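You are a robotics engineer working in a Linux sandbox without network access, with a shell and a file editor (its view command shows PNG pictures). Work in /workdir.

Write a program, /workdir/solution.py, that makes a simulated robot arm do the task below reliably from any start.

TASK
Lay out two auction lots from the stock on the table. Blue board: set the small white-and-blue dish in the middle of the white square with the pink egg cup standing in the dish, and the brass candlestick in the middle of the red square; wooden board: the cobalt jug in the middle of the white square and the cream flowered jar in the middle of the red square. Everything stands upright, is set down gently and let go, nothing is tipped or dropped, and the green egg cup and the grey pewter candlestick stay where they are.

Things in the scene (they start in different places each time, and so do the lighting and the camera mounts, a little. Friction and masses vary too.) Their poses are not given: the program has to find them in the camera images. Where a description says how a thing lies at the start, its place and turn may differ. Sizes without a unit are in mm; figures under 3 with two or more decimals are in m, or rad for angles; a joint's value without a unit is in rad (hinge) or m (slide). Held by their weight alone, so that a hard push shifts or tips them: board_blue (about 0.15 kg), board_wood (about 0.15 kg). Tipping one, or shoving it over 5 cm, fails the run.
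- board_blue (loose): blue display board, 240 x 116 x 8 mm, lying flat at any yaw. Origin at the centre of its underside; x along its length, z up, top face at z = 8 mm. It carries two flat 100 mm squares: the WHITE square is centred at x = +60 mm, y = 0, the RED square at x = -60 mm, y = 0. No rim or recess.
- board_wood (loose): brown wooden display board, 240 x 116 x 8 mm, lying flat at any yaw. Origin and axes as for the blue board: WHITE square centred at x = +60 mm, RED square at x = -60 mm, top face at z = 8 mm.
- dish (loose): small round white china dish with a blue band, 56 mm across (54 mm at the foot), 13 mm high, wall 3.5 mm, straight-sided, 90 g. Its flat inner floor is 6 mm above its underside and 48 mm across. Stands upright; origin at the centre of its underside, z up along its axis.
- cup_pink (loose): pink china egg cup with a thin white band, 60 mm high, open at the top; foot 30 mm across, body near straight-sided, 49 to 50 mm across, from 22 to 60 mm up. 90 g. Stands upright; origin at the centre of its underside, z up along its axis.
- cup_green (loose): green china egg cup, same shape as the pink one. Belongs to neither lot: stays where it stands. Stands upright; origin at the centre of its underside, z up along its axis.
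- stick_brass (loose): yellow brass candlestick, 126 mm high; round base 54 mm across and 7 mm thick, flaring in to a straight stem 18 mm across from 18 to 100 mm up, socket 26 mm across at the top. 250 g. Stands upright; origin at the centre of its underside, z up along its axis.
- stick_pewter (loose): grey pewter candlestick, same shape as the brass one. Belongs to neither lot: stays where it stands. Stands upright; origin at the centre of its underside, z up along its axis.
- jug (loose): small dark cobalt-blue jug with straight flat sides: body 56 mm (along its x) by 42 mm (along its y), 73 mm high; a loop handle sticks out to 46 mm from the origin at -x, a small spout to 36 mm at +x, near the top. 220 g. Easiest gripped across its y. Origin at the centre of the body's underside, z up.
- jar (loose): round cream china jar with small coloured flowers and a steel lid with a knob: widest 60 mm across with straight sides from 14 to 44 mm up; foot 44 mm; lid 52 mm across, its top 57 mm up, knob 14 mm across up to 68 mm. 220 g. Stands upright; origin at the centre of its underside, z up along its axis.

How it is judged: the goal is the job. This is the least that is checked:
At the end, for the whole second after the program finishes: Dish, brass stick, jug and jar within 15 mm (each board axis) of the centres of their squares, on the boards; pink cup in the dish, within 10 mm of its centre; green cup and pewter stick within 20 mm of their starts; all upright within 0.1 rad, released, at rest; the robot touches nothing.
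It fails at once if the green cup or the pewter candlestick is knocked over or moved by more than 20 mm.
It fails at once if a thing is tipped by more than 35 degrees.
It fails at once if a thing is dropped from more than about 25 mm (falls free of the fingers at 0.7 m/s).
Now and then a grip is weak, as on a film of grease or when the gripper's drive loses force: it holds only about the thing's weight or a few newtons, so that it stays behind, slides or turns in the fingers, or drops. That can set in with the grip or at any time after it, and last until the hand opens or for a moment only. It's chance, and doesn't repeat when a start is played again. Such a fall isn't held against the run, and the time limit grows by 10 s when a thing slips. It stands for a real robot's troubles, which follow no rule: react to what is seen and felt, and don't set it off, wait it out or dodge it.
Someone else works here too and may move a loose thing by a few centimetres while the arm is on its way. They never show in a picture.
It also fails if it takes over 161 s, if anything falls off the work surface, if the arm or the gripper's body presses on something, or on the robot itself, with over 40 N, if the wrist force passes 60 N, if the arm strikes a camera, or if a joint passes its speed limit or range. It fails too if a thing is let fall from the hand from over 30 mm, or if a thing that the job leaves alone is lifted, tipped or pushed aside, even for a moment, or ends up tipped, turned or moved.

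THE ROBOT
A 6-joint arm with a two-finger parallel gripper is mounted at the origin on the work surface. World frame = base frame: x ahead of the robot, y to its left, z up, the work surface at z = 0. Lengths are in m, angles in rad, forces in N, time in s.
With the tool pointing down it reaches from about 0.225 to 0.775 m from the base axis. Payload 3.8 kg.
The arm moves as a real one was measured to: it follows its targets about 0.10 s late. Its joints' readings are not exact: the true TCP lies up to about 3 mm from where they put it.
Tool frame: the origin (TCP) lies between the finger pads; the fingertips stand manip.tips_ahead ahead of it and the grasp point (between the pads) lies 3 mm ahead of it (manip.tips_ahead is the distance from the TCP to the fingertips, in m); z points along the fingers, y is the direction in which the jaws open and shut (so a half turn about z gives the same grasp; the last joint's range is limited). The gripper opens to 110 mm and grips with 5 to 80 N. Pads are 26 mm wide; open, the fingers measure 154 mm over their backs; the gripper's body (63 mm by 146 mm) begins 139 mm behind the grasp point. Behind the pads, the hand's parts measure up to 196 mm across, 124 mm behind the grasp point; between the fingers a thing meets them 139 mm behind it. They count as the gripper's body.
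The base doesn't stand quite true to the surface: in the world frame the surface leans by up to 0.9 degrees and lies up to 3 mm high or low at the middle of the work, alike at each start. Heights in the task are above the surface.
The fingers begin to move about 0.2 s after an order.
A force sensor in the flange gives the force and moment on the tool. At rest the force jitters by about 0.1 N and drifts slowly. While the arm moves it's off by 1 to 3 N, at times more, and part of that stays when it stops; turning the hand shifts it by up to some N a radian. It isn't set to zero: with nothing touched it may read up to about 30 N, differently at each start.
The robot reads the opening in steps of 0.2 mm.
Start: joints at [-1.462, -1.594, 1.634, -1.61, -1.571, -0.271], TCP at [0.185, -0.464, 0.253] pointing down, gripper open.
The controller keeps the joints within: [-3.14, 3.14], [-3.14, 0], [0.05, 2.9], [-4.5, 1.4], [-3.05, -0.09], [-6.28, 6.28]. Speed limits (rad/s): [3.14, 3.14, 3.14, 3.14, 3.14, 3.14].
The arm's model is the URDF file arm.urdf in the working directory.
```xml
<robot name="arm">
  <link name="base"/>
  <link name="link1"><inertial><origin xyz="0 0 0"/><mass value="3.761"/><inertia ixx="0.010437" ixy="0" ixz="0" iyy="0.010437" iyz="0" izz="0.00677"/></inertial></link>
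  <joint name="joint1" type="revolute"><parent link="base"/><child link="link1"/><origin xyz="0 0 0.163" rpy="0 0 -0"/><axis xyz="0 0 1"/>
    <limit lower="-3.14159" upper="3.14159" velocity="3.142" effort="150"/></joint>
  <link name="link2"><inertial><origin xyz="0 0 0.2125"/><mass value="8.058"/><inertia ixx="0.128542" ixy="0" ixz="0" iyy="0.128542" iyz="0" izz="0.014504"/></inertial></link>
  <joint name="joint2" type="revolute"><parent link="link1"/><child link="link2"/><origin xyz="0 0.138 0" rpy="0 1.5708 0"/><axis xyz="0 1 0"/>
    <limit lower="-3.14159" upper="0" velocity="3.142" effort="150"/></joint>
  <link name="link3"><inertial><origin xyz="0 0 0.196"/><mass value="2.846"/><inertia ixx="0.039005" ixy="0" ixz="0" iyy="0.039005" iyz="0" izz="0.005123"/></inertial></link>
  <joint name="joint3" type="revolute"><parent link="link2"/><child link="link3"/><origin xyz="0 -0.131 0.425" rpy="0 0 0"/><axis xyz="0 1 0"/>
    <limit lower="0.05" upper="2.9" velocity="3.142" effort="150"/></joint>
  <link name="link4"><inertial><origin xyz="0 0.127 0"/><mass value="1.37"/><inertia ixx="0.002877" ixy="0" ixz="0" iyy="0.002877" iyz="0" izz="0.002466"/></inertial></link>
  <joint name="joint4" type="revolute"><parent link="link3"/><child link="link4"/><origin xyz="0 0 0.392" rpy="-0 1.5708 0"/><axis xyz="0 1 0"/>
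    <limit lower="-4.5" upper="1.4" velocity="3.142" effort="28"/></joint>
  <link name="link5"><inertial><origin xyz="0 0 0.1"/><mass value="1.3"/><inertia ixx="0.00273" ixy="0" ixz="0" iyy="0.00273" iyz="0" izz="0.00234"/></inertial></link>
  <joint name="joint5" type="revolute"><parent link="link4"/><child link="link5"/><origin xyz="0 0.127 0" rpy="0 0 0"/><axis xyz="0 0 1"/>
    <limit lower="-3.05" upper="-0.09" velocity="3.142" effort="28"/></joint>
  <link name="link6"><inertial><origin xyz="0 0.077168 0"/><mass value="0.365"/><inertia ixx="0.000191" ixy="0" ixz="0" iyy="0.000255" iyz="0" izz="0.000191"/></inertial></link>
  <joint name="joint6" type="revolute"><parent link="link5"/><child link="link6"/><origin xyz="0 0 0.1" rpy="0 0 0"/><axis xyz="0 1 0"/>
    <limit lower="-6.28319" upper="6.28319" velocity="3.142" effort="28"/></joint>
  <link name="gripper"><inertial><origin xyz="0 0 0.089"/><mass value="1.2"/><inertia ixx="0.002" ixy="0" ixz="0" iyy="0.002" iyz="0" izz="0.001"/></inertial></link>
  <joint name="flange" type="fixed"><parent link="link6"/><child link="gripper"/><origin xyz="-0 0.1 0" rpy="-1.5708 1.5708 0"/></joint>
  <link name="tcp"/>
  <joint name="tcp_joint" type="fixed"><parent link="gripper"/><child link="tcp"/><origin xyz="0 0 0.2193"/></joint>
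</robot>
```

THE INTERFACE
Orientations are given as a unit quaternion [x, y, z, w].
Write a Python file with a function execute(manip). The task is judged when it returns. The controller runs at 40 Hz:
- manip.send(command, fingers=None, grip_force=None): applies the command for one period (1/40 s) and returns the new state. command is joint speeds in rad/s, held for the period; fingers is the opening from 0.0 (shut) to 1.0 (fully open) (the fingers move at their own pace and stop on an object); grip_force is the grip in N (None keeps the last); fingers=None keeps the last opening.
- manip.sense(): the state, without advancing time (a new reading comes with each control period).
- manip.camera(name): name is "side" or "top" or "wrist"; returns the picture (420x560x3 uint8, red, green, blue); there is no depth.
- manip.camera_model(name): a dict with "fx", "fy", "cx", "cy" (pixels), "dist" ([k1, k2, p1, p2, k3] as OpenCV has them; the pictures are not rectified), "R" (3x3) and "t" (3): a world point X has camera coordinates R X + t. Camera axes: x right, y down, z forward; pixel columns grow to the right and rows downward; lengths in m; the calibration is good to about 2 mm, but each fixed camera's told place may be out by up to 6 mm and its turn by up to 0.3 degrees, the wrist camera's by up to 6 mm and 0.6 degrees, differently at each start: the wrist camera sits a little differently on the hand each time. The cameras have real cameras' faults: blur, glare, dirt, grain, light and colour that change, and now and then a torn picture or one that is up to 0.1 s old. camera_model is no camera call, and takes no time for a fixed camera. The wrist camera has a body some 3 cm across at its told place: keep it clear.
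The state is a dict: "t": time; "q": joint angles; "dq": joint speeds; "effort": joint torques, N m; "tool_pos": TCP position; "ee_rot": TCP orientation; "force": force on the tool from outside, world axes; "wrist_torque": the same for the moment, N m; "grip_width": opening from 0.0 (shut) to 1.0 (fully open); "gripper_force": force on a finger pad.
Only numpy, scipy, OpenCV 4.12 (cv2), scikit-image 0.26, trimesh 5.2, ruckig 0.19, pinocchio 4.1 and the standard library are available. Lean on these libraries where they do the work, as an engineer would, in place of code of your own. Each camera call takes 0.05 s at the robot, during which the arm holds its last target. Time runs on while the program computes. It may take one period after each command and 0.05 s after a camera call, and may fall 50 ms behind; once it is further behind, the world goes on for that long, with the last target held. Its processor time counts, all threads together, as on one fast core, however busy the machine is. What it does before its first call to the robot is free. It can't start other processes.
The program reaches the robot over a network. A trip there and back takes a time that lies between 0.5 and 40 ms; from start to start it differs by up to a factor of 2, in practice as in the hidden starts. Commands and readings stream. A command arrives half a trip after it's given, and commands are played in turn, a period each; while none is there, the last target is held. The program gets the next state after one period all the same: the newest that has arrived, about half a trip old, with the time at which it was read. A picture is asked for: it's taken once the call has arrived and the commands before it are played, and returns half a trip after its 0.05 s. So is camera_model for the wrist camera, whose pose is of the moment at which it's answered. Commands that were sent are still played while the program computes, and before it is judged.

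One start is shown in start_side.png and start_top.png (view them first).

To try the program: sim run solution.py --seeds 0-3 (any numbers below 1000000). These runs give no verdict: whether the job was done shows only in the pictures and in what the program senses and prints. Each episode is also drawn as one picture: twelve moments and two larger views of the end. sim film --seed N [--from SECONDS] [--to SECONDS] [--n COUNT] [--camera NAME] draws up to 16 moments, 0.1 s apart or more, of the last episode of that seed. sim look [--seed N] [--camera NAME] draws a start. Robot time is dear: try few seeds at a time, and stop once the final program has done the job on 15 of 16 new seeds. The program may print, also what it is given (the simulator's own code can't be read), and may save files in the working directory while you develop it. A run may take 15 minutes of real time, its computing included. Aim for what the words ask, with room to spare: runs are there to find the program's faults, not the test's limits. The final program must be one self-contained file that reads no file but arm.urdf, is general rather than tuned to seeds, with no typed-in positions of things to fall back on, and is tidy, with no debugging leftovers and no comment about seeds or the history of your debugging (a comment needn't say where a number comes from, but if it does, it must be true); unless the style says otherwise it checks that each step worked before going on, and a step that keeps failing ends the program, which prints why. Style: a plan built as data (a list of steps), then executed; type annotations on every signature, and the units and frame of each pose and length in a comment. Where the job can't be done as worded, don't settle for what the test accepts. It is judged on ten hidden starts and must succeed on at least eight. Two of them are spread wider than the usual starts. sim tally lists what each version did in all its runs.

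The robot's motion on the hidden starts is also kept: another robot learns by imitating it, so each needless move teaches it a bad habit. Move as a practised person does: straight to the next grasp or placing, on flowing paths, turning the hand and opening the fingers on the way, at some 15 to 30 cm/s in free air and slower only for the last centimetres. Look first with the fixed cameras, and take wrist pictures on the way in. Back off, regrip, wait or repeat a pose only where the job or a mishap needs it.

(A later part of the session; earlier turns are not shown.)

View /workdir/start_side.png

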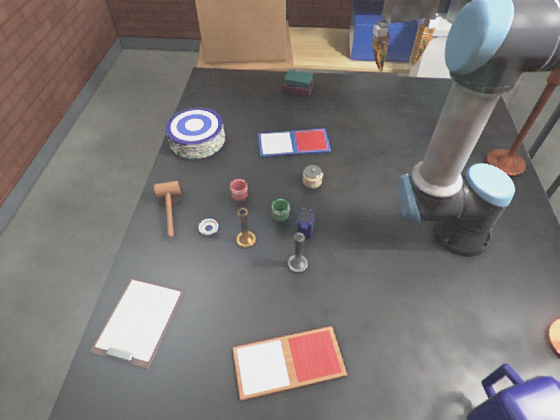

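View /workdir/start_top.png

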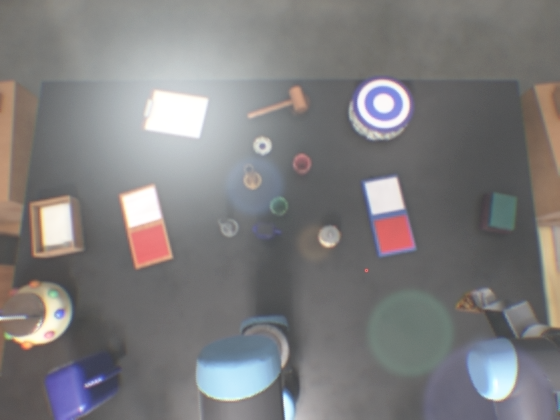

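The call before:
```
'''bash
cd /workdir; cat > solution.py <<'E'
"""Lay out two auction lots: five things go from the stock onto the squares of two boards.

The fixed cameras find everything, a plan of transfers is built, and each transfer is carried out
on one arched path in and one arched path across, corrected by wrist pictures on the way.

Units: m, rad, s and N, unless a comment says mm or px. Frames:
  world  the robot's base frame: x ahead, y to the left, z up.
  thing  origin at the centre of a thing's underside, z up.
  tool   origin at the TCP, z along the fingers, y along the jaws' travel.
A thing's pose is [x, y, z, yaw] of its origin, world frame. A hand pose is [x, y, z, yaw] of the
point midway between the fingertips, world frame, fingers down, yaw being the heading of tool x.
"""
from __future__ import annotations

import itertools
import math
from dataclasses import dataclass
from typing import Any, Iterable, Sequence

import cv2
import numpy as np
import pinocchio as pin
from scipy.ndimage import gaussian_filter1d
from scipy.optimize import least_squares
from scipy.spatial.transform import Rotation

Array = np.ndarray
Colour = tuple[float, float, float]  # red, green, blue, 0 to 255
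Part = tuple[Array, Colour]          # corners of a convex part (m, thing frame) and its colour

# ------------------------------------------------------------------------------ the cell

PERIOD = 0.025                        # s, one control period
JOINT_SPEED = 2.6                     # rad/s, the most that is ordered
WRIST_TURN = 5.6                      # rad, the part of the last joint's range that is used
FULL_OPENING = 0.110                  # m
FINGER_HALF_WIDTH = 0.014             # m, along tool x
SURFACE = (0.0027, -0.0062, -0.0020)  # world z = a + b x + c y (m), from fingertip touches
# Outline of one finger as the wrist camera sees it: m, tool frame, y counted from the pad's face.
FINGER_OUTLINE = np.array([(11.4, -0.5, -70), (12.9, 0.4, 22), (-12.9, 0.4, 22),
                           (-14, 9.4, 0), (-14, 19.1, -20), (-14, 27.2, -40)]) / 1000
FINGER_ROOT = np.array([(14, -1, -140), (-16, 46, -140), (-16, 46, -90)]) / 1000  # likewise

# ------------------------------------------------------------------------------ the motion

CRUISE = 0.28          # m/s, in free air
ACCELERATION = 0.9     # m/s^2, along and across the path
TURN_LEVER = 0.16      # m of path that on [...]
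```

        ahead, behind = (cv2.remap(layer, (pixels + way * offset[:, None]).astype(np.float32), None,
                                   cv2.INTER_LINEAR, borderMode=cv2.BORDER_REPLICATE) for way in (1, -1))
        return ahead - behind

    def misfit(error: Array, edge: Array, normal: Array) -> Array:
        miss = ((mounted(error).project(points) - edge) * normal).sum(axis=1)
        return np.r_[miss / (1 + miss * miss) ** 0.25, error / spread]

    error = np.zeros(6)
    for reach in (14, 4, 2, 1.5):  # px; colour finds the fingers, the sharper full edge pins them
        pixels = mounted(error).project(points)
        tangent = mounted(error).project(points + 0.01 * along) - pixels
        normal = tangent[:, ::-1] * [-1, 1] / np.linalg.norm(tangent, axis=1, keepdims=True)
        probes = pixels[:, None] + np.arange(-reach, reach + 0.1, 0.25)[:, None] * normal[:, None]
        if reach > 3:
            contrast = step_across(orange, probes, 1.5 * normal)
            contrast *= np.sign(contrast.sum())
        else:
            contrast = np.linalg.norm(step_across(rgb, probes, 0.7 * normal), axis=2)
        edge = probes[np.arange(len(points)), contrast.argmax(axis=1)]
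        error = least_squares(misfit, error, args=(edge, normal), x_scale=spread, xtol=1e-3, ftol=1e-3).x
    return mounted(error)


class Scene:
    """Where everything is believed to be."""

    def __init__(self, poses: dict[str, Array], clutter: Array) -> None:
        self.poses = poses      # world frame; a thing in the hand is left out
        self.clutter = clutter  # cylinders x, y, radius, top (m, world frame)

    def spot(self, step: Transfer) -> Array:
        """Where a step's thing belongs (m, world frame)."""
        base = self.poses[step.base]
        return base[:3] + turn(base[3]) @ step.spot

    def posts(self, without: Iterable[str] = ()) -> Array:
        """Cylinders x, y, radius, top (m, world frame) around all that stands on the surface."""
        names = [name for name in self.poses if name not in without]
        return np.vstack([self.clutter] + [placed_posts(name, self.poses[name]) for name in names])

    def ground(self, name: str, pose: Array) -> float:
        """World z (m) of what carries a thing at this place: the dish, a board or the surface."""
        dish = self.poses.get("dish")
        if name == "cup_pink" and dish is not None and apart(pose, dish) < 0.015:
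            return float(dish[2] + DISH_FLOOR[2])
        boards = [self.poses[other] for other in BOARDS if name not in BOARDS]
        on_board = any((abs((pose[:3] - b[:3]) @ turn(b[3]))[:2] < BOARD_HALF).all() for b in boards)
        return surface_height(pose) + BOARD_TOP * on_board

    def put(self, name: str, pose: Array) -> None:
        self.poses[name] = np.r_[pose[:2], self.ground(name, pose), pose[3]]

    def search(self, views: Sequence[View], name: str, reach: float, cell: float) -> Fit:
        """A coarse match within reach (m) of where a thing was, on a grid of cell (m)."""
        if name in BOARDS:
            return best_fit(views, name, self.poses[name], reach, 2 * cell, np.arange(-3, 4) * 0.12)
        nested = {"dish", "cup_pink"}
        taken = [pose for other, pose in self.poses.items()
                 if other in STOCK and other != name and {name, other} != nested]
        return best_fit(views, name, self.poses[name], reach, cell, np.arange(-8, 8) * math.pi / 8, taken)

    def measure(self, view: View, name: str, reach: float = 0.055) -> bool:
        """Update a thing's pose from a wrist view, if it shows within reach (m) of where it was."""
        cell, turns = (0.002, (-0.04, 0.0, 0.04)) if name in BOARDS else (0.0012, (-0.15, 0.0, 0.15))

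        def settle(guess: Array) -> Fit:
            fit = best_fit([view], name, guess, 0.010, cell, turns)
            if apart(fit.pose, guess) > 0.002 or abs(fit.pose[3] - guess[3]) > 0.9 * turns[-1]:
                fit = best_fit([view], name, fit.pose, 0.005, cell, turns)
            return fit

        fit = settle(self.poses[name])
        if fit.quality < 0.75 and reach > 0:
            elsewhere = settle(self.search([view], name, reach, 0.0025).pose)
            if elsewhere.quality > max(fit.quality + 0.1, 0.6):
                fit = elsewhere
        found = fit.quality > 0.5 and fit.share > 0.3
        if found:
            self.put(name, fit.pose)
        return found

    def watch(self, views: Sequence[View], name: str, reach: float = 0.055) -> bool:
        """Follow a thing in the fixed views if it has clearly moved, by up to reach (m). Returns
        whether it was seen."""
        old = self.poses[name]
        here = best_fit(views, name, old, 0.008, 0.004 if name in BOARDS else 0.0027)
        if here.quality > 0.8 or here.share < 0.5:
            return here.quality > 0.8
        there = self.search(views, name, reach, 0.003)
        if there.quality > max(here.quality + 0.15, 0.65) and apart(there.pose, old) > 0.012:
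            self.put(name, there.pose)
            return True
        return here.quality > 0.5


# ------------------------------------------------------------------------------ paths

def finger_gaps(hands: Array, opening: float, posts: Array, level: float) -> Array:
    """Sideways gap (m) from the fingers at each hand pose to each post, were the fingertips at
    world z level (m). The fingers thicken toward the hand."""
    dx, dy = (posts[None, :, k] - hands[:, None, k] for k in (0, 1))
    cos, sin = np.cos(hands[:, 3:]), np.sin(hands[:, 3:])
    backs = opening / 2 + np.clip(0.44 * (posts[:, 3] - level), 0.022, 0.043)
    return np.hypot(np.maximum(abs(dx * cos + dy * sin) - FINGER_HALF_WIDTH, 0),
                    np.maximum(abs(dy * cos - dx * sin) - backs, 0)) - posts[:, 2]


def elbow_room(point: Array, yaws: Array, opening: float, posts: Array) -> Array:
    """The least gap (m) to any post with the fingertips at point (m, world frame), by yaw (rad)."""
    posts = posts[(posts[:, 3] > point[2] - 0.001) & (np.hypot(*(posts[:, :2] - point[:2]).T) < 0.16)]
    hands = np.c_[np.tile(point, (len(yaws), 1)), yaws]
    return finger_gaps(hands, opening, posts, point[2]).min(axis=1, initial=1.0)


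def choose_yaw(point: Array, yaws: Array, now: float, width: float, posts: Array) -> tuple[float, float, float]:
    """The yaw (rad) and opening (m) for taking or leaving a thing of a width (m) with the
    fingertips at point (m, world frame): room first, then the least turn from now (rad). Also
    returns the gap (m) left around the fingers."""
    options = []
    for jaw_room in JAW_ROOM:
        gaps = elbow_room(point, yaws, width + 2 * jaw_room, posts)
        merit = (np.minimum(gaps, SIDE_ROOM + 0.002) + 2 * np.minimum(gaps, 0.008)
                 + 1.5 * jaw_room - 0.006 * abs(yaws - now))
        options += zip(merit, yaws, itertools.repeat(width + 2 * jaw_room), gaps)
    return max(options)[1:]


def taut_string(xs: Array, zs: Array) -> Array:
    """The corners of the upper convex hull of points sorted by x."""
    hull: list[tuple[float, float]] = []
    for x, z in zip(xs.tolist(), zs.tolist()):
        while len(hull) > 1 and ((hull[-1][0] - hull[-2][0]) * (z - hull[-2][1])
                                 >= (hull[-1][1] - hull[-2][1]) * (x - hull[-2][0])):
            hull.pop()
        hull.append((x, z))
    return np.array(hull)


def arc_lengths(points: Array) -> Array:
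    return np.r_[0, np.cumsum(np.linalg.norm(np.diff(points, axis=0), axis=1))]


def arch(start_z: float, end_z: float, runs: Array, floor: Array) -> Array:
    """A rounded curve of (run, world z) points (m), about 2 mm apart, that leaves and arrives
    vertically where it must, and stays above the floor (m, world z) at the given runs (m)."""
    raised = floor.copy()
    for _ in range(6):
        corners = np.vstack([(0, start_z), taut_string(runs, raised), (runs[-1], end_z)])
        lengths = arc_lengths(corners)
        even = np.linspace(0, lengths[-1], max(int(lengths[-1] / 0.002), 8))
        curve = np.column_stack([np.interp(even, lengths, corners[:, k]) for k in (0, 1)])
        pad = len(curve) - 1
        mirrored = np.pad(curve, ((pad, pad), (0, 0)), mode="reflect", reflect_type="odd")
        curve = gaussian_filter1d(mirrored, ROUNDING / 0.002, axis=0, mode="nearest")[pad:-pad]
        sag = (floor - np.interp(runs, curve[:, 0], curve[:, 1]))[1:-1].clip(min=0)
        if sag.max() < 0.002:
            break
        raised[1:-1] += sag
        raised[[0, -1]] = np.maximum(raised[[0, -1]], raised[[1, -2]])
    return curve


def timed(curve: Array, landing_speed: float, landing: float) -> Array:
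    """The points of a curve (m) period by period, from rest to rest. The last stretch, landing
    (m) long, is taken at landing_speed (m/s)."""
    s = arc_lengths(curve)
    bend = np.linalg.norm(np.gradient(np.gradient(curve, s, axis=0), s, axis=0), axis=1)
    limit = np.minimum(np.sqrt(ACCELERATION / np.maximum(bend, 1e-3)), CRUISE)
    limit = np.minimum(limit, landing_speed + 4.5 * np.maximum(s[-1] - s - landing, 0))
    limit[0] = 0.0
    speed = np.sqrt((limit ** 2 + 2 * ACCELERATION * abs(s - s[:, None])).min(axis=1))
    times = np.r_[0, np.cumsum(2 * np.diff(s) / (speed[1:] + speed[:-1]))]
    ticks = np.interp(np.arange(-3, times[-1] / PERIOD + 4) * PERIOD, times, s)
    ticks = gaussian_filter1d(ticks, 1.5, mode="nearest", radius=3)[1:]
    return np.column_stack([np.interp(ticks, s, curve[:, k]) for k in (0, 1)])


@dataclass
class Load:
    """A thing in the hand."""
    name: str
    ahead: float   # m, its axis along tool x
    drop: float    # m, its underside below the fingertips
    twist: float   # rad, its yaw less the hand's
    width: float   # m, the opening read when it was gripped

    def pose(self, hand: Array) -> Array:
        """Its pose for a hand pose, both world frame."""
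        return hand + [self.ahead * math.cos(hand[3]), self.ahead * math.sin(hand[3]), -self.drop, self.twist]


def route(start: Array, goal: Array, entry: float, opening: float, posts: Array,
          load: Load | None = None) -> Array:
    """Hand poses, one per period, on the lowest arch from start to goal (world frame) that clears
    the posts with the fingers opening (m) apart. It comes straight down from world z entry (m)."""
    change = (goal - start) * [1, 1, 0, 1]
    length = max(math.hypot(change[0], change[1], TURN_LEVER * change[3]), 1e-4)  # m
    runs = np.linspace(0, length, max(int(length / 0.003), 3))
    hands = start + runs[:, None] / length * change
    posts = posts[np.hypot(*(posts[:, :2] - (start[:2] + goal[:2]) / 2).T) < length / 2 + 0.16]
    hazards = [(finger_gaps(hands, opening, posts, min(start[2], goal[2])), posts[:, 3])]
    floor = np.full(len(runs), min(start[2], entry))
    if load:
        centres = np.hypot(hands[:, :1] - posts[:, 0], hands[:, 1:2] - posts[:, 1])
        hazards.append((centres - posts[:, 2] - SHAPES[load.name].radius, posts[:, 3] + load.drop))
        floor = np.maximum(floor, load.drop + BOARD_TOP + HEAD_ROOM)
    for gaps, tops in hazards:
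        # What is close at the start but is being left behind is not in the way.
        room = np.minimum(SIDE_ROOM, np.maximum(gaps[0] - 0.001, 0) + 0.3 * runs[:, None])
        clear = np.where(gaps < room, tops + np.minimum(HEAD_ROOM, 2 * runs[:, None]), -1.0)
        floor = np.maximum(floor, clear.max(axis=1, initial=-1.0))
    floor[0], floor[-2:] = max(floor[0], start[2]), np.maximum(floor[-2:], entry)
    curve = arch(start[2], goal[2], runs, floor)
    curve = timed(curve, 0.015, 0.005) if load else timed(curve, 0.04, 0.0)
    poses = start + curve[:, :1] / length * change
    poses[:, 2] = curve[:, 1]
    return poses


def bend_toward(poses: Array, shift: Array, distance: float) -> Array:
    """Hand poses with a shift [x, y, z, yaw] blended in over their first distance (m)."""
    s = arc_lengths(poses[:, :3])
    share = np.clip(s / max(min(distance, s[-1]), 1e-6), 0, 1)
    return poses + (share * share * (3 - 2 * share))[:, None] * shift


# ------------------------------------------------------------------------------ the robot

class Robot:
    """The arm, the hand and the cameras."""

    def __init__(self, manip: Any) -> None:
        self.manip = manip
        self.model = pin.buildModelFromUrdf("arm.urdf")
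        self.data = self.model.createData()
        self.tcp = self.model.getFrameId("tcp")
        self.state = manip.sense()
        self.joints = np.array(self.state["q"], float)  # rad, as ordered
        self.pose = self.reached()                      # hand pose, as ordered
        self.opening = self.width()                     # m, as ordered
        self.load: Load | None = None
        self.lifts: list[float] = []                    # N, recent upward forces on the tool
        self.fixed = {name: Camera.from_model(manip.camera_model(name)) for name in ("side", "top")}
        rotation, position = self.tool()
        told = Camera.from_model(manip.camera_model("wrist")).moved(rotation.T, -rotation.T @ position)
        self.wrist = calibrate_wrist(self.steady_picture("wrist"), told, self.width())  # tool frame

    def tool(self) -> tuple[Array, Array]:
        """The tool frame's rotation and position (m) in the world, as read."""
        return Rotation.from_quat(self.state["ee_rot"]).as_matrix(), np.asarray(self.state["tool_pos"])

    def reached(self) -> Array:
        """The hand pose as read."""
        rotation, position = self.tool()
        return np.r_[position + rotation[:, 2] * self.manip.tips_ahead, math.atan2(rotation[1, 0], rotation[0, 0])]

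    def width(self) -> float:
        """The opening (m) as read."""
        return float(self.state["grip_width"]) * FULL_OPENING

    def allowed(self, yaws: Array, point: Array) -> Array:
        """Those yaws (rad) that the last joint can give with the hand at point (m, world frame)."""
        swing = math.atan2(point[1], point[0]) - math.atan2(self.pose[1], self.pose[0])
        return yaws[abs(self.joints[5] + swing - (yaws - self.pose[3])) < WRIST_TURN]

    def go(self, pose: Array) -> None:
        """Order a hand pose for one period. A load that leaves the fingers is a mishap."""
        rotation = turn(pose[3]) @ np.diag([1.0, -1.0, -1.0])
        position = pose[:3] + [0, 0, self.manip.tips_ahead]
        joints = self.joints
        for _ in range(2):
            jacobian = pin.computeFrameJacobian(self.model, self.data, joints, self.tcp, pin.LOCAL_WORLD_ALIGNED)
            now = pin.updateFramePlacement(self.model, self.data, self.tcp)
            error = np.r_[position - now.translation, pin.log3(rotation @ now.rotation.T)]
            joints = joints + np.linalg.solve(jacobian, error)
        if joints[2] < self.model.lowerPositionLimit[2] + 0.1:
            raise Failure("the hand's path leaves the arm's reach")
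        speeds = (joints - self.joints) / PERIOD
        speeds /= max(1.0, abs(speeds).max() / JOINT_SPEED)
        self.state = self.manip.send(speeds, fingers=self.opening / FULL_OPENING, grip_force=GRIP_FORCE)
        self.joints, self.pose = self.joints + speeds * PERIOD, pose.copy()
        self.lifts = self.lifts[-11:] + [float(self.state["force"][2])]

    def holding(self) -> bool:
        """Whether the fingers are still as far apart as the load made them."""
        return self.load is not None and abs(self.width() - self.load.width) < 0.004

    def push(self) -> float:
        """How much the upward force (N) on the tool has just risen."""
        return min(self.lifts[-2:]) - float(np.median(self.lifts[:8]))

    def brake(self, poses: Array) -> None:
        """Come to rest along the hand poses that were to follow."""
        poses = np.vstack([self.pose, poses])
        for index in np.cumsum(np.linspace(1, 0, 7)[1:]):
            self.go(np.array([np.interp(index, np.arange(len(poses)), axis) for axis in poses.T]))

    def stop_here(self) -> None:
        """Stop going down at once, at the height that the hand has reached."""
        self.go(np.r_[self.pose[:2], self.reached()[2], self.pose[3]])

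    def steady_picture(self, name: str) -> Array:
        """The median of three pictures, which is rid of tears and of some grain."""
        a, b, c = (self.manip.camera(name) for _ in range(3))
        return np.maximum(np.minimum(a, b), np.minimum(np.maximum(a, b), c))

    def fingers(self) -> list[Array]:
        """Corners (m, world frame) of the two fingers."""
        rotation, position = self.tool()
        corners = np.vstack([FINGER_OUTLINE, FINGER_ROOT])
        return [finger_points(corners, self.width(), side) @ rotation.T + position for side in (-1, 1)]

    def body(self) -> list[Array]:
        """Corners (m, world frame) of convex bodies that cover the arm, the hand and the load."""
        pin.forwardKinematics(self.model, self.data, np.asarray(self.state["q"], float))
        rotation, position = self.tool()
        joints = [self.data.oMi[k].translation.copy() for k in range(2, 7)] + [position - 0.2 * rotation[:, 2]]
        ball = lathe((45, -65), (75, -25), (75, 25), (45, 65))[::3]
        bodies = [np.vstack([a + ball, b + ball]) for a, b in itertools.pairwise(joints)]
        bodies.append(block((-35, 35), (-98, 98), (-220, -120)) @ rotation.T + position)
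        return bodies + self.fingers() + self.carried()

    def carried(self) -> list[Array]:
        """Corners (m, world frame) of the load's parts."""
        return placed_parts(self.load.name, self.load.pose(self.reached())) if self.load else []

    def wrist_view(self) -> View:
        picture = self.manip.camera("wrist")
        self.state = self.manip.sense()
        return View(picture, self.wrist.moved(*self.tool()), self.fingers())

    def fixed_views(self, steady: bool = False) -> list[View]:
        take = self.steady_picture if steady else self.manip.camera
        pictures = {name: take(name) for name in self.fixed}
        self.state = self.manip.sense()
        body = self.body()
        return [View(pictures[name], camera, body) for name, camera in self.fixed.items()]


# ------------------------------------------------------------------------------ the job

def first_look(robot: Robot) -> Scene:
    """Find everything with the fixed cameras."""
    for _ in range(ATTEMPTS):
        views = robot.fixed_views(steady=True)
        poses = find_everything(views)
        if len(poses) == len(SHAPES):
            for view in views:
                view.hide(part for name, pose in poses.items() for part in placed_parts(name, pose))
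            return Scene(poses, find_clutter(views))
    raise Failure("cannot find " + ", ".join(name for name in SHAPES if name not in poses))


def grasp_yaws(name: str, pose: Array, now: float) -> Array:
    """The hand yaws (rad), near now, at which a thing at a pose can be gripped."""
    if SHAPES[name].is_round:
        return now + np.linspace(-math.pi / 2, math.pi / 2, 37)
    return now + wrap(pose[3] + np.array([0, math.pi]) - now)


def make_plan(scene: Scene, hand: Array) -> list[Transfer]:
    """The job's steps in the order that leaves the fingers room and is shortest from the hand
    pose, with every base in place before anything goes on it."""
    gaps: dict[tuple[str, frozenset[str]], float] = {}  # m around a thing, by what is gone

    def gap(name: str, gone: frozenset[str]) -> float:
        if (name, gone) not in gaps:
            pose, shape = scene.poses[name], SHAPES[name]
            gaps[name, gone] = elbow_room(pose[:3] + [0, 0, shape.tip_height], grasp_yaws(name, pose, 0.0),
                                          shape.width + 2 * JAW_ROOM[0], scene.posts(gone | {name})).max()
        return gaps[name, gone]

    def cost(order: Sequence[Transfer]) -> float:
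        spots, at, total = {}, hand, 0.0
        for step in order:
            if step.base in STOCK and step.base not in spots:
                return math.inf
            spot = spots[step.base] if step.base in spots else scene.spot(step)
            pose = scene.poses[step.thing]
            total += apart(at, pose) + apart(pose, spot) + 50 * max(0.015 - gap(step.thing, frozenset(spots)), 0)
            spots[step.thing] = at = spot
        return total

    return list(min(itertools.permutations(JOB), key=cost))


class Worker:
    """Carries out transfers, checking each stage."""

    def __init__(self, robot: Robot, scene: Scene) -> None:
        self.robot, self.scene = robot, scene

    def in_place(self, step: Transfer) -> bool:
        return apart(self.scene.poses[step.thing], self.scene.spot(step)) < IN_PLACE

    def covered(self, name: str) -> bool:
        """Whether this is the dish with the cup standing in it."""
        poses = self.scene.poses
        return name == "dish" and "cup_pink" in poses and apart(poses["cup_pink"], poses["dish"]) < 0.015

    def watch_all(self, views: Sequence[View]) -> None:
        """Notice in the fixed views whatever has been moved."""
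        for name in list(self.scene.poses):
            if not self.covered(name):
                self.scene.watch(views, name)

    def travel(self, poses: Array, opening: float | None = None, above: float = 0.0) -> None:
        """Follow hand poses, setting the opening (m) once the fingertips pass world z above (m)."""
        robot = self.robot
        for index, pose in enumerate(poses):
            if opening is not None and (robot.pose[2] > above or index > len(poses) / 2):
                robot.opening = opening
            robot.go(pose)
            if robot.load and not robot.holding():
                robot.brake(poses[index + 1:])
                raise Mishap("it slipped from the fingers")

    def descend(self, poses: Array, gentle_below: float) -> bool:
        """Follow hand poses downward until something is touched; below world z gentle_below (m)
        a light touch counts. Returns whether there was one."""
        robot = self.robot
        for pose in poses:
            robot.go(pose)
            if robot.push() > (TOUCH_FORCE if robot.reached()[2] < gentle_below else BUMP_FORCE):
                robot.stop_here()
                return True
        return False

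    def rise(self, level: float) -> None:
        """Go straight up until the fingertips are at world z level (m)."""
        start = self.robot.pose
        if level > start[2] + 0.002:
            curve = timed(np.c_[np.zeros(40), np.linspace(start[2], level, 40)], 0.04, 0.0)
            self.travel(start + (curve[:, 1:] - start[2]) * [0, 0, 1, 0])

    def grasp_for(self, name: str) -> tuple[Array, float, float]:
        """The hand pose and opening (m) to take a thing with, and the gap (m) around the fingers."""
        robot, pose, shape = self.robot, self.scene.poses[name], SHAPES[name]
        point = pose[:3] + [0, 0, shape.tip_height]
        yaws = robot.allowed(grasp_yaws(name, pose, robot.pose[3]), point)
        yaw, opening, gap = choose_yaw(point, yaws, robot.pose[3], shape.width, self.scene.posts([name]))
        return np.r_[point, yaw], opening, gap

    def look_at_stock(self, name: str) -> bool:
        """Measure a thing and its neighbours in a wrist picture. Returns whether it was found."""
        view, scene = self.robot.wrist_view(), self.scene
        found = scene.measure(view, name)
        for other in STOCK:
            if other != name and apart(scene.poses[other], scene.poses[name]) < 0.14 and not self.covered(other):
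                scene.measure(view, other)
        return found

    def reach_for(self, name: str) -> None:
        """Bring the open fingers around a thing."""
        robot, scene, shape = self.robot, self.scene, SHAPES[name]
        for _ in range(ATTEMPTS):
            goal, opening, _ = self.grasp_for(name)
            top = scene.poses[name][2] + shape.height
            between = [n for n, pose in scene.poses.items() if n in STOCK and apart(pose, robot.pose) < 0.03]
            free = max((scene.poses[n][2] + SHAPES[n].height for n in between), default=0.0)
            poses = route(robot.pose, goal, top + LOOK_HEIGHT, max(opening, robot.opening), scene.posts())
            look = int(np.flatnonzero(np.hypot(*(poses[:, :2] - goal[:2]).T) < 0.004)[0])
            look = max(look, int(np.flatnonzero(poses[:, 2] > min(top + 0.11, poses[:, 2].max() - 0.001))[-1]))
            self.travel(poses[:look + 1], opening, free - 0.02)
            poses = poses[look + 1:]
            found = self.look_at_stock(name)
            pose = scene.poses[name]
            shift = np.r_[pose[:3] + [0, 0, shape.tip_height] - goal[:3],
                          0.0 if shape.is_round else wrap(pose[3] - goal[3], math.pi)]
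            aim = goal + shift
            gap = elbow_room(aim[:3], aim[3:], opening, scene.posts([name]))[0]
            roomy = gap > min(0.004, self.grasp_for(name)[2] - 0.002)
            if found and roomy and apart(aim, goal) < SMALL_SHIFT and abs(shift[3]) < 0.35:
                if self.descend(bend_toward(poses, shift, LOOK_HEIGHT - 0.005), -1.0) and robot.pose[2] > aim[2] + 0.004:
                    raise Mishap("the fingers met something on the way down")
                return
            robot.brake(poses)
            if not found:
                scene.watch(robot.fixed_views(), name, 0.12)
        raise Mishap("it cannot be made out standing upright")

    def grip(self, name: str) -> None:
        """Close the fingers gently on a thing, using the moment to look around."""
        robot, scene, shape = self.robot, self.scene, SHAPES[name]
        for robot.opening in np.linspace(robot.opening, shape.width - 0.004, 7)[1:].tolist() + [0.0]:
            robot.go(robot.pose)
        views = robot.fixed_views()
        for _ in range(24):
            robot.go(robot.pose)
            if robot.state["gripper_force"] > 0.7 * GRIP_FORCE:
                break
        if abs(robot.width() - shape.width) > 0.009:
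            raise Mishap(f"the fingers closed to {robot.width() * 1000:.0f} mm")
        scene.measure(robot.wrist_view(), name, 0.0)
        pose, hand = scene.poses.pop(name), robot.reached()
        twist = 0.0 if shape.is_round else round((pose[3] - hand[3]) / math.pi) * math.pi
        robot.load = Load(name, float(((pose - hand)[:3] @ turn(hand[3]))[0]), hand[2] - pose[2], twist, robot.width())
        self.watch_all(views)

    def release_for(self, step: Transfer, yaw: float) -> Array:
        """The hand pose, at a yaw (rad), that stands the load on its spot."""
        hand = np.r_[0, 0, 0, yaw]
        return np.r_[self.scene.spot(step) - self.robot.load.pose(hand)[:3], yaw]

    def look_at_spot(self, step: Transfer) -> bool:
        """Measure in a wrist picture how the load hangs and where its base is. Returns whether
        the base was found."""
        robot, load = self.robot, self.robot.load
        view, hand = robot.wrist_view(), robot.reached()
        expected = load.pose(hand)
        fit = best_fit([view], load.name, expected, 0.016, 0.0012)
        # A load that has slid down is seen further along the line of sight to its grip.
        seen = ((fit.pose - expected)[:3] @ turn(hand[3]))[0]
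        sight = (hand[:3] - view.camera.eye) @ turn(hand[3])
        slide = float(seen * sight[2] / sight[0]) * -sight[2] / (load.drop - sight[2])
        if fit.quality > 0.5 and slide > 0.005:
            load.drop += slide
        view.hide(robot.carried())
        found = [self.scene.measure(view, name) for name in self.bases(step)]
        return found[0]

    def bases(self, step: Transfer) -> list[str]:
        """What a step's thing stands on, from the board upward."""
        return [s.base for s in JOB if s.thing == step.base] + [step.base]

    def carry(self, step: Transfer) -> float:
        """Carry the load to its spot and land it. Returns the opening (m) to let go with."""
        robot, scene, load = self.robot, self.scene, self.robot.load
        lifted = placed_posts(load.name, load.pose(robot.pose))
        lifted[:, 3] -= load.drop  # the fingers are to clear it, should it stay behind
        for attempt in range(ATTEMPTS):
            point = self.release_for(step, robot.pose[3])[:3]
            yaws = robot.allowed(robot.pose[3] + np.linspace(-math.pi / 2, math.pi / 2, 37), point)
            yaw, opening, _ = choose_yaw(point, yaws, robot.pose[3], load.width, scene.posts())
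            goal = self.release_for(step, yaw)
            posts = np.vstack([scene.posts(), lifted])
            poses = route(robot.pose, goal - [0, 0, 0.003, 0], goal[2] + LOOK_HEIGHT, load.width, posts, load)
            look = int(np.flatnonzero(np.hypot(*(poses[:, :2] - goal[:2]).T) < 0.004)[0])
            look = max(look, int(np.flatnonzero(poses[:, 2] > min(goal[2] + 0.11, poses[:, 2].max() - 0.001))[-1]))
            self.travel(poses[:look + 1])
            poses = poses[look + 1:]
            found = self.look_at_spot(step)
            aim = self.release_for(step, yaw)
            if (found or attempt > 0) and np.linalg.norm(aim - goal) < SMALL_SHIFT:
                poses = bend_toward(poses, aim - goal, LOOK_HEIGHT - 0.010)
                further = poses[-1] - np.arange(1, 20)[:, None] * [0, 0, 0.015 * PERIOD, 0]
                if not self.descend(np.vstack([poses, further]), aim[2] + 0.010) or not robot.holding():
                    raise Mishap("it was not felt to land")
                return opening
            robot.brake(poses)
        raise Failure(f"{step.base} cannot be made out for long enough to stand {step.thing} on it")

    def let_go(self, opening: float) -> None:
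        """Open the fingers to opening (m) where they are."""
        robot = self.robot
        if robot.load:
            self.scene.put(robot.load.name, robot.load.pose(robot.reached()))
        robot.load, robot.opening = None, opening
        for _ in range(40):
            robot.go(robot.pose)
            if robot.width() > opening - 0.008:
                return
        raise Failure("the fingers do not open")

    def transfer(self, step: Transfer) -> None:
        self.reach_for(step.thing)
        self.grip(step.thing)
        self.let_go(self.carry(step))
        view = self.robot.wrist_view()
        self.scene.measure(view, step.thing, 0.0)

    def recover(self, name: str) -> None:
        """Open the hand, back off upward and find the thing again."""
        robot, scene, shape = self.robot, self.scene, SHAPES[name]
        self.let_go(shape.width + 2 * JAW_ROOM[0])
        self.rise(scene.poses[name][2] + shape.height + 0.09)
        if not scene.measure(robot.wrist_view(), name, 0.10):
            scene.watch(robot.fixed_views(), name, 0.15)

    def withdraw(self, name: str) -> None:
        """Lift the hand clear of the thing that it has let go, and look the work over."""
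        self.rise(self.scene.poses[name][2] + SHAPES[name].height + 0.05)
        self.watch_all(self.robot.fixed_views())

    def run(self, plan: Sequence[Transfer]) -> None:
        """Do each step whose thing is not in place, until there is none."""
        attempts = dict.fromkeys(plan, 0)
        while step := next((s for s in plan if not self.in_place(s)), None):
            attempts[step] += 1
            if attempts[step] > ATTEMPTS:
                raise Failure(f"{step.thing} is not in place after {ATTEMPTS} attempts")
            try:
                self.transfer(step)
            except Mishap as mishap:
                print(f"{step.thing}: {mishap}")
                self.recover(step.thing)
            if all(self.in_place(s) for s in plan):
                self.withdraw(step.thing)


def execute(manip: Any) -> None:
    """Look, plan, and carry the plan out."""
    cv2.setNumThreads(1)
    try:
        robot = Robot(manip)
        scene = first_look(robot)
        plan = make_plan(scene, robot.pose)
        Worker(robot, scene).run(plan)
    except Failure as failure:
        print(f"Stopped: {failure}")
        return
    offsets = (f"{s.thing} {apart(scene.poses[s.thing], scene.spot(s)) * 1000:.1f}" for s in plan)
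    print("Both lots are laid out. Seen off their spots (mm): " + ", ".join(offsets))
E
cat > dev/rec.py <<'E'

# ---- development recorder
import pickle as _pk, time as _tm, traceback as _tb
_exec=execute; LOG=[]; _M=[None]
class _Rec:
    def __init__(s,m): s.m=m; s.tips_ahead=m.tips_ahead
    def sense(s): return s.m.sense()
    def camera_model(s,n): return s.m.camera_model(n)
    def camera(s,n):
        a=s.m.sense(); im=s.m.camera(n); LOG.append(('pic',n,im,a,s.m.sense())); return im
    def send(s,c,fingers=None,grip_force=None):
        st=s.m.send(c,fingers=fingers,grip_force=grip_force); LOG.append(('send',np.array(c),fingers,st)); return st
def _wrap(cls,name,post):
    f=getattr(cls,name)
    def g(self,*a,**k):
        r=f(self,*a,**k); post(self,a,r); return r
    setattr(cls,name,g)
_bf=best_fit
def best_fit(views,name,guess,reach,cell,*a):
    r=_bf(views,name,guess,reach,cell,*a); LOG.append(('fit',name,len(views),guess.copy(),reach,r.pose.copy(),r.quality,r.share)); return r
_wrap(Robot,'wrist_view',lambda s,a,r:LOG.append(('wview',r.camera.__dict__,s.load and dict(s.load.__dict__))))
_wrap(Robot,'__init__',lambda s,a,r:LOG.append(('cams',s.wrist.__dict__,{k:c.__dict__ for k,c in s.fixed.items()})))
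_wrap(Scene,'__init__',lambda s,a,r:LOG.append(('scene',{k:v.copy() for k,v in s.poses.items()},s.clutter)))
_wrap(Scene,'put',lambda s,a,r:LOG.append(('put',a[0],s.poses[a[0]].copy())))
for _n in ('reach_for','grip','carry','let_go','recover','withdraw','look_at_spot','look_at_stock'):
    _wrap(Worker,_n,lambda s,a,r,_n=_n:LOG.append(('done',_n,getattr(a[0],'thing',a[0]),s.robot.state['t'],s.robot.reached(),s.robot.load and dict(s.robot.load.__dict__),{k:v.copy() for k,v in s.scene.poses.items()})))
def execute(manip):
    try: _exec(_Rec(manip))
    except Exception: _tb.print_exc(file=__import__('sys').stdout)
    finally:
        tag=str(_tm.time_ns())[-11:-5]; _pk.dump(LOG,open(f'/workdir/data/r_{tag}.pkl','wb')); print('log',tag)
E
cat > dev/go.sh <<'E'
cd /workdir; cat solution.py dev/rec.py > dev/run.py; sim run dev/run.py --seeds $1
E
cat > dev/t6.py <<'E'
import sys,pickle,time; sys.path.insert(0,'.')
from solution import *
cv2.setNumThreads(1)
G=pickle.load(open('data/G.pkl','rb')); T=[]
for i in range(32):
    d=pickle.load(open(f'data/s{i}.pkl','rb')); t=time.process_time()
    V=[View(np.median(d[n],0).astype(np.uint8),Camera.from_model(d[n+'_m'])) for n in ('side','top')]
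    P=find_everything(V); t1=time.process_time()
    for v in V: v.hide(p for n,q in P.items() for p in placed_parts(n,q))
    S=Scene(P,find_clutter(V)); plan=make_plan(S,np.array([.185,-.46,.23,1.95]))
    print(i,round(t1-t,2),round(time.process_time()-t1,2),len(P),len(S.clutter),[round(apart(P[n],G[i][n][0][1])*1000) for n in P],round(wrap(P['jug'][3]-G[i]['jug'][0][1][3]),2),[s.thing for s in plan])
    im=d['top'][0].copy()
    for p in V[1].camera.project(np.c_[S.clutter[:,:2],np.full(len(S.clutter),.04)]): cv2.circle(im,p.astype(int).tolist(),1,(255,0,255),-1)
    for n,q in P.items(): cv2.putText(im,n.split('_')[-1][:3],V[1].camera.project(q[None,:3])[0].astype(int).tolist(),0,.35,(255,255,0))
    T.append(im[60:320,70:480])
cv2.imwrite('pics/d.png',np.vstack([np.hstack(T[4*r:4*r+4]) for r in range(6)])[...,::-1])
pickle.dump(S,open('data/S.pkl','wb'))
E
OMP_NUM_THREADS=1 python dev/t6.py
```

View /workdir/pics/d.png

```text
0 1.5 0.02 9 165 [1, 1, 1, 2, 1, 1, 351, 4, 1] 3.1 ['jar', 'stick_brass', 'jug', 'dish', 'cup_pink']
1 1.41 0.02 9 169 [1, 1, 2, 1, 2, 1, 232, 4, 1] -0.2 ['stick_brass', 'jar', 'jug', 'dish', 'cup_pink']
2 1.44 0.02 9 144 [1, 0, 1, 1, 1, 1, 1, 0, 1] 0.04 ['dish', 'jug', 'jar', 'cup_pink', 'stick_brass']
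3 1.37 0.02 9 200 [1, 1, 1, 0, 1, 1, 1, 2, 1] -0.26 ['jug', 'jar', 'dish', 'cup_pink', 'stick_brass']
4 1.43 0.02 9 161 [3, 1, 0, 2, 1, 1, 199, 5, 2] 0.13 ['stick_brass', 'dish', 'cup_pink', 'jar', 'jug']
5 1.41 0.02 9 163 [2, 2, 1, 1, 1, 1, 1, 2, 1] 0.0 ['jar', 'jug', 'stick_brass', 'dish', 'cup_pink']
6 1.48 0.03 9 164 [2, 1, 1, 0, 2, 1, 1, 2, 1] 0.15 ['dish', 'jug', 'cup_pink', 'jar', 'stick_brass']
7 1.47 0.02 9 206 [1, 2, 1, 1, 2, 1, 1, 1, 2] -0.06 ['dish', 'cup_pink', 'stick_brass', 'jug', 'jar']
8 1.36 0.02 9 192 [2, 1, 1, 1, 1, 1, 1, 1, 1] 0.22 ['dish', 'stick_brass', 'jug', 'jar', 'cup_pink']
9 1.35 0.02 9 156 [0, 2, 1, 1, 1, 1, 1, 1, 1] -0.05 ['jar', 'jug', 'dish', 'cup_pink', 'stick_brass']
10 1.41 0.02 9 156 [1, 2, 1, 1, 1, 1, 2, 1, 1] -0.05 ['stick_brass', 'jug', 'dish', 'cup_pink', 'jar']
11 1.39 0.02 9 130 [2, 1, 1, 2, 1, 3, 2, 3, 0] 0.09 ['dish', 'stick_brass', 'cup_pink', 'jar', 'jug']
12 1.35 0.02 9 162 [2, 2, 1, 1, 2, 2, 1, 5, 2] -0.14 ['jar', 'dish', 'jug', 'stick_brass', 'cup_pink']
13 1.51 0.02 9 190 [2, 2, 1, 1, 0, 1, 1, 2, 1] -0.05 ['dish', 'stick_brass', 'jar', 'jug', 'cup_pink']
14 1.44 0.02 9 136 [2, 2, 2, 1, 1, 1, 1, 2, 1] -0.24 ['dish', 'cup_pink', 'jug', 'jar', 'stick_brass']
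15 1.39 0.02 9 215 [2, 1, 1, 1, 1, 1, 0, 1, 1] -0.26 ['stick_brass', 'dish', 'jug', 'jar', 'cup_pink']
16 1.35 0.02 9 152 [0, 2, 0, 2, 0, 1, 0, 1, 1] 0.26 ['dish', 'stick_brass', 'cup_pink', 'jar', 'jug']
17 1.35 0.02 9 163 [2, 1, 1, 2, 1, 0, 1, 0, 1] 0.01 ['dish', 'jar', 'cup_pink', 'jug', 'stick_brass']
18 1.35 0.02 9 175 [1, 1, 1, 1, 2, 2, 1, 2, 0] 0.21 ['jar', 'dish', 'cup_pink', 'stick_brass', 'jug']
19 1.76 0.02 9 194 [3, 1, 2, 1, 1, 1, 1, 1, 0] 2.88 ['stick_brass', 'jar', 'jug', 'dish', 'cup_pink']
20 1.73 0.02 9 170 [2, 1, 1, 1, 0, 0, 1, 4, 0] -0.39 ['dish', 'jar', 'cup_pink', 'jug', 'stick_brass']
21 1.73 0.02 9 182 [2, 1, 2, 2, 1, 0, 2, 0, 2] 0.06 ['stick_brass', 'dish', 'jug', 'jar', 'cup_pink']
22 1.65 0.02 9 206 [1, 1, 1, 1, 1, 2, 1, 2, 1] 0.23 ['jar', 'jug', 'dish', 'cup_pink', 'stick_brass']
23 1.47 0.02 9 201 [1, 1, 1, 0, 2, 1, 1, 3, 1] 3.01 ['jar', 'jug', 'dish', 'cup_pink', 'stick_brass']
24 1.35 0.02 9 208 [2, 1, 1, 1, 0, 1, 1, 0, 1] 0.01 ['dish', 'jug', 'cup_pink', 'jar', 'stick_brass']
25 1.52 0.02 9 144 [2, 3, 1, 0, 0, 1, 1, 3, 1] 0.06 ['jug', 'dish', 'cup_pink', 'stick_brass', 'jar']
26 1.45 0.02 9 151 [3, 1, 1, 1, 1, 1, 1, 4, 1] -0.18 ['jug', 'jar', 'dish', 'stick_brass', 'cup_pink']
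27 1.41 0.02 9 231 [1, 1, 2, 2, 2, 0, 0, 1, 2] 0.03 ['jug', 'dish', 'stick_brass', 'cup_pink', 'jar']
28 1.34 0.02 9 160 [2, 2, 1, 2, 1, 1, 1, 1, 1] -0.1 ['jug', 'stick_brass', 'dish', 'jar', 'cup_pink']
29 1.45 0.02 9 197 [1, 1, 1, 0, 0, 0, 1, 3, 2] 3.01 ['stick_brass', 'dish', 'jar', 'cup_pink', 'jug']
30 1.97 0.02 9 177 [2, 1, 1, 2, 1, 1, 1, 4, 1] 0.21 ['jar', 'dish', 'jug', 'cup_pink', 'stick_brass']
31 2.02 0.02 9 157 [2, 2, 1, 2, 2, 0, 1, 1, 1] 0.03 ['jar', 'dish', 'cup_pink', 'stick_brass', 'jug']
```

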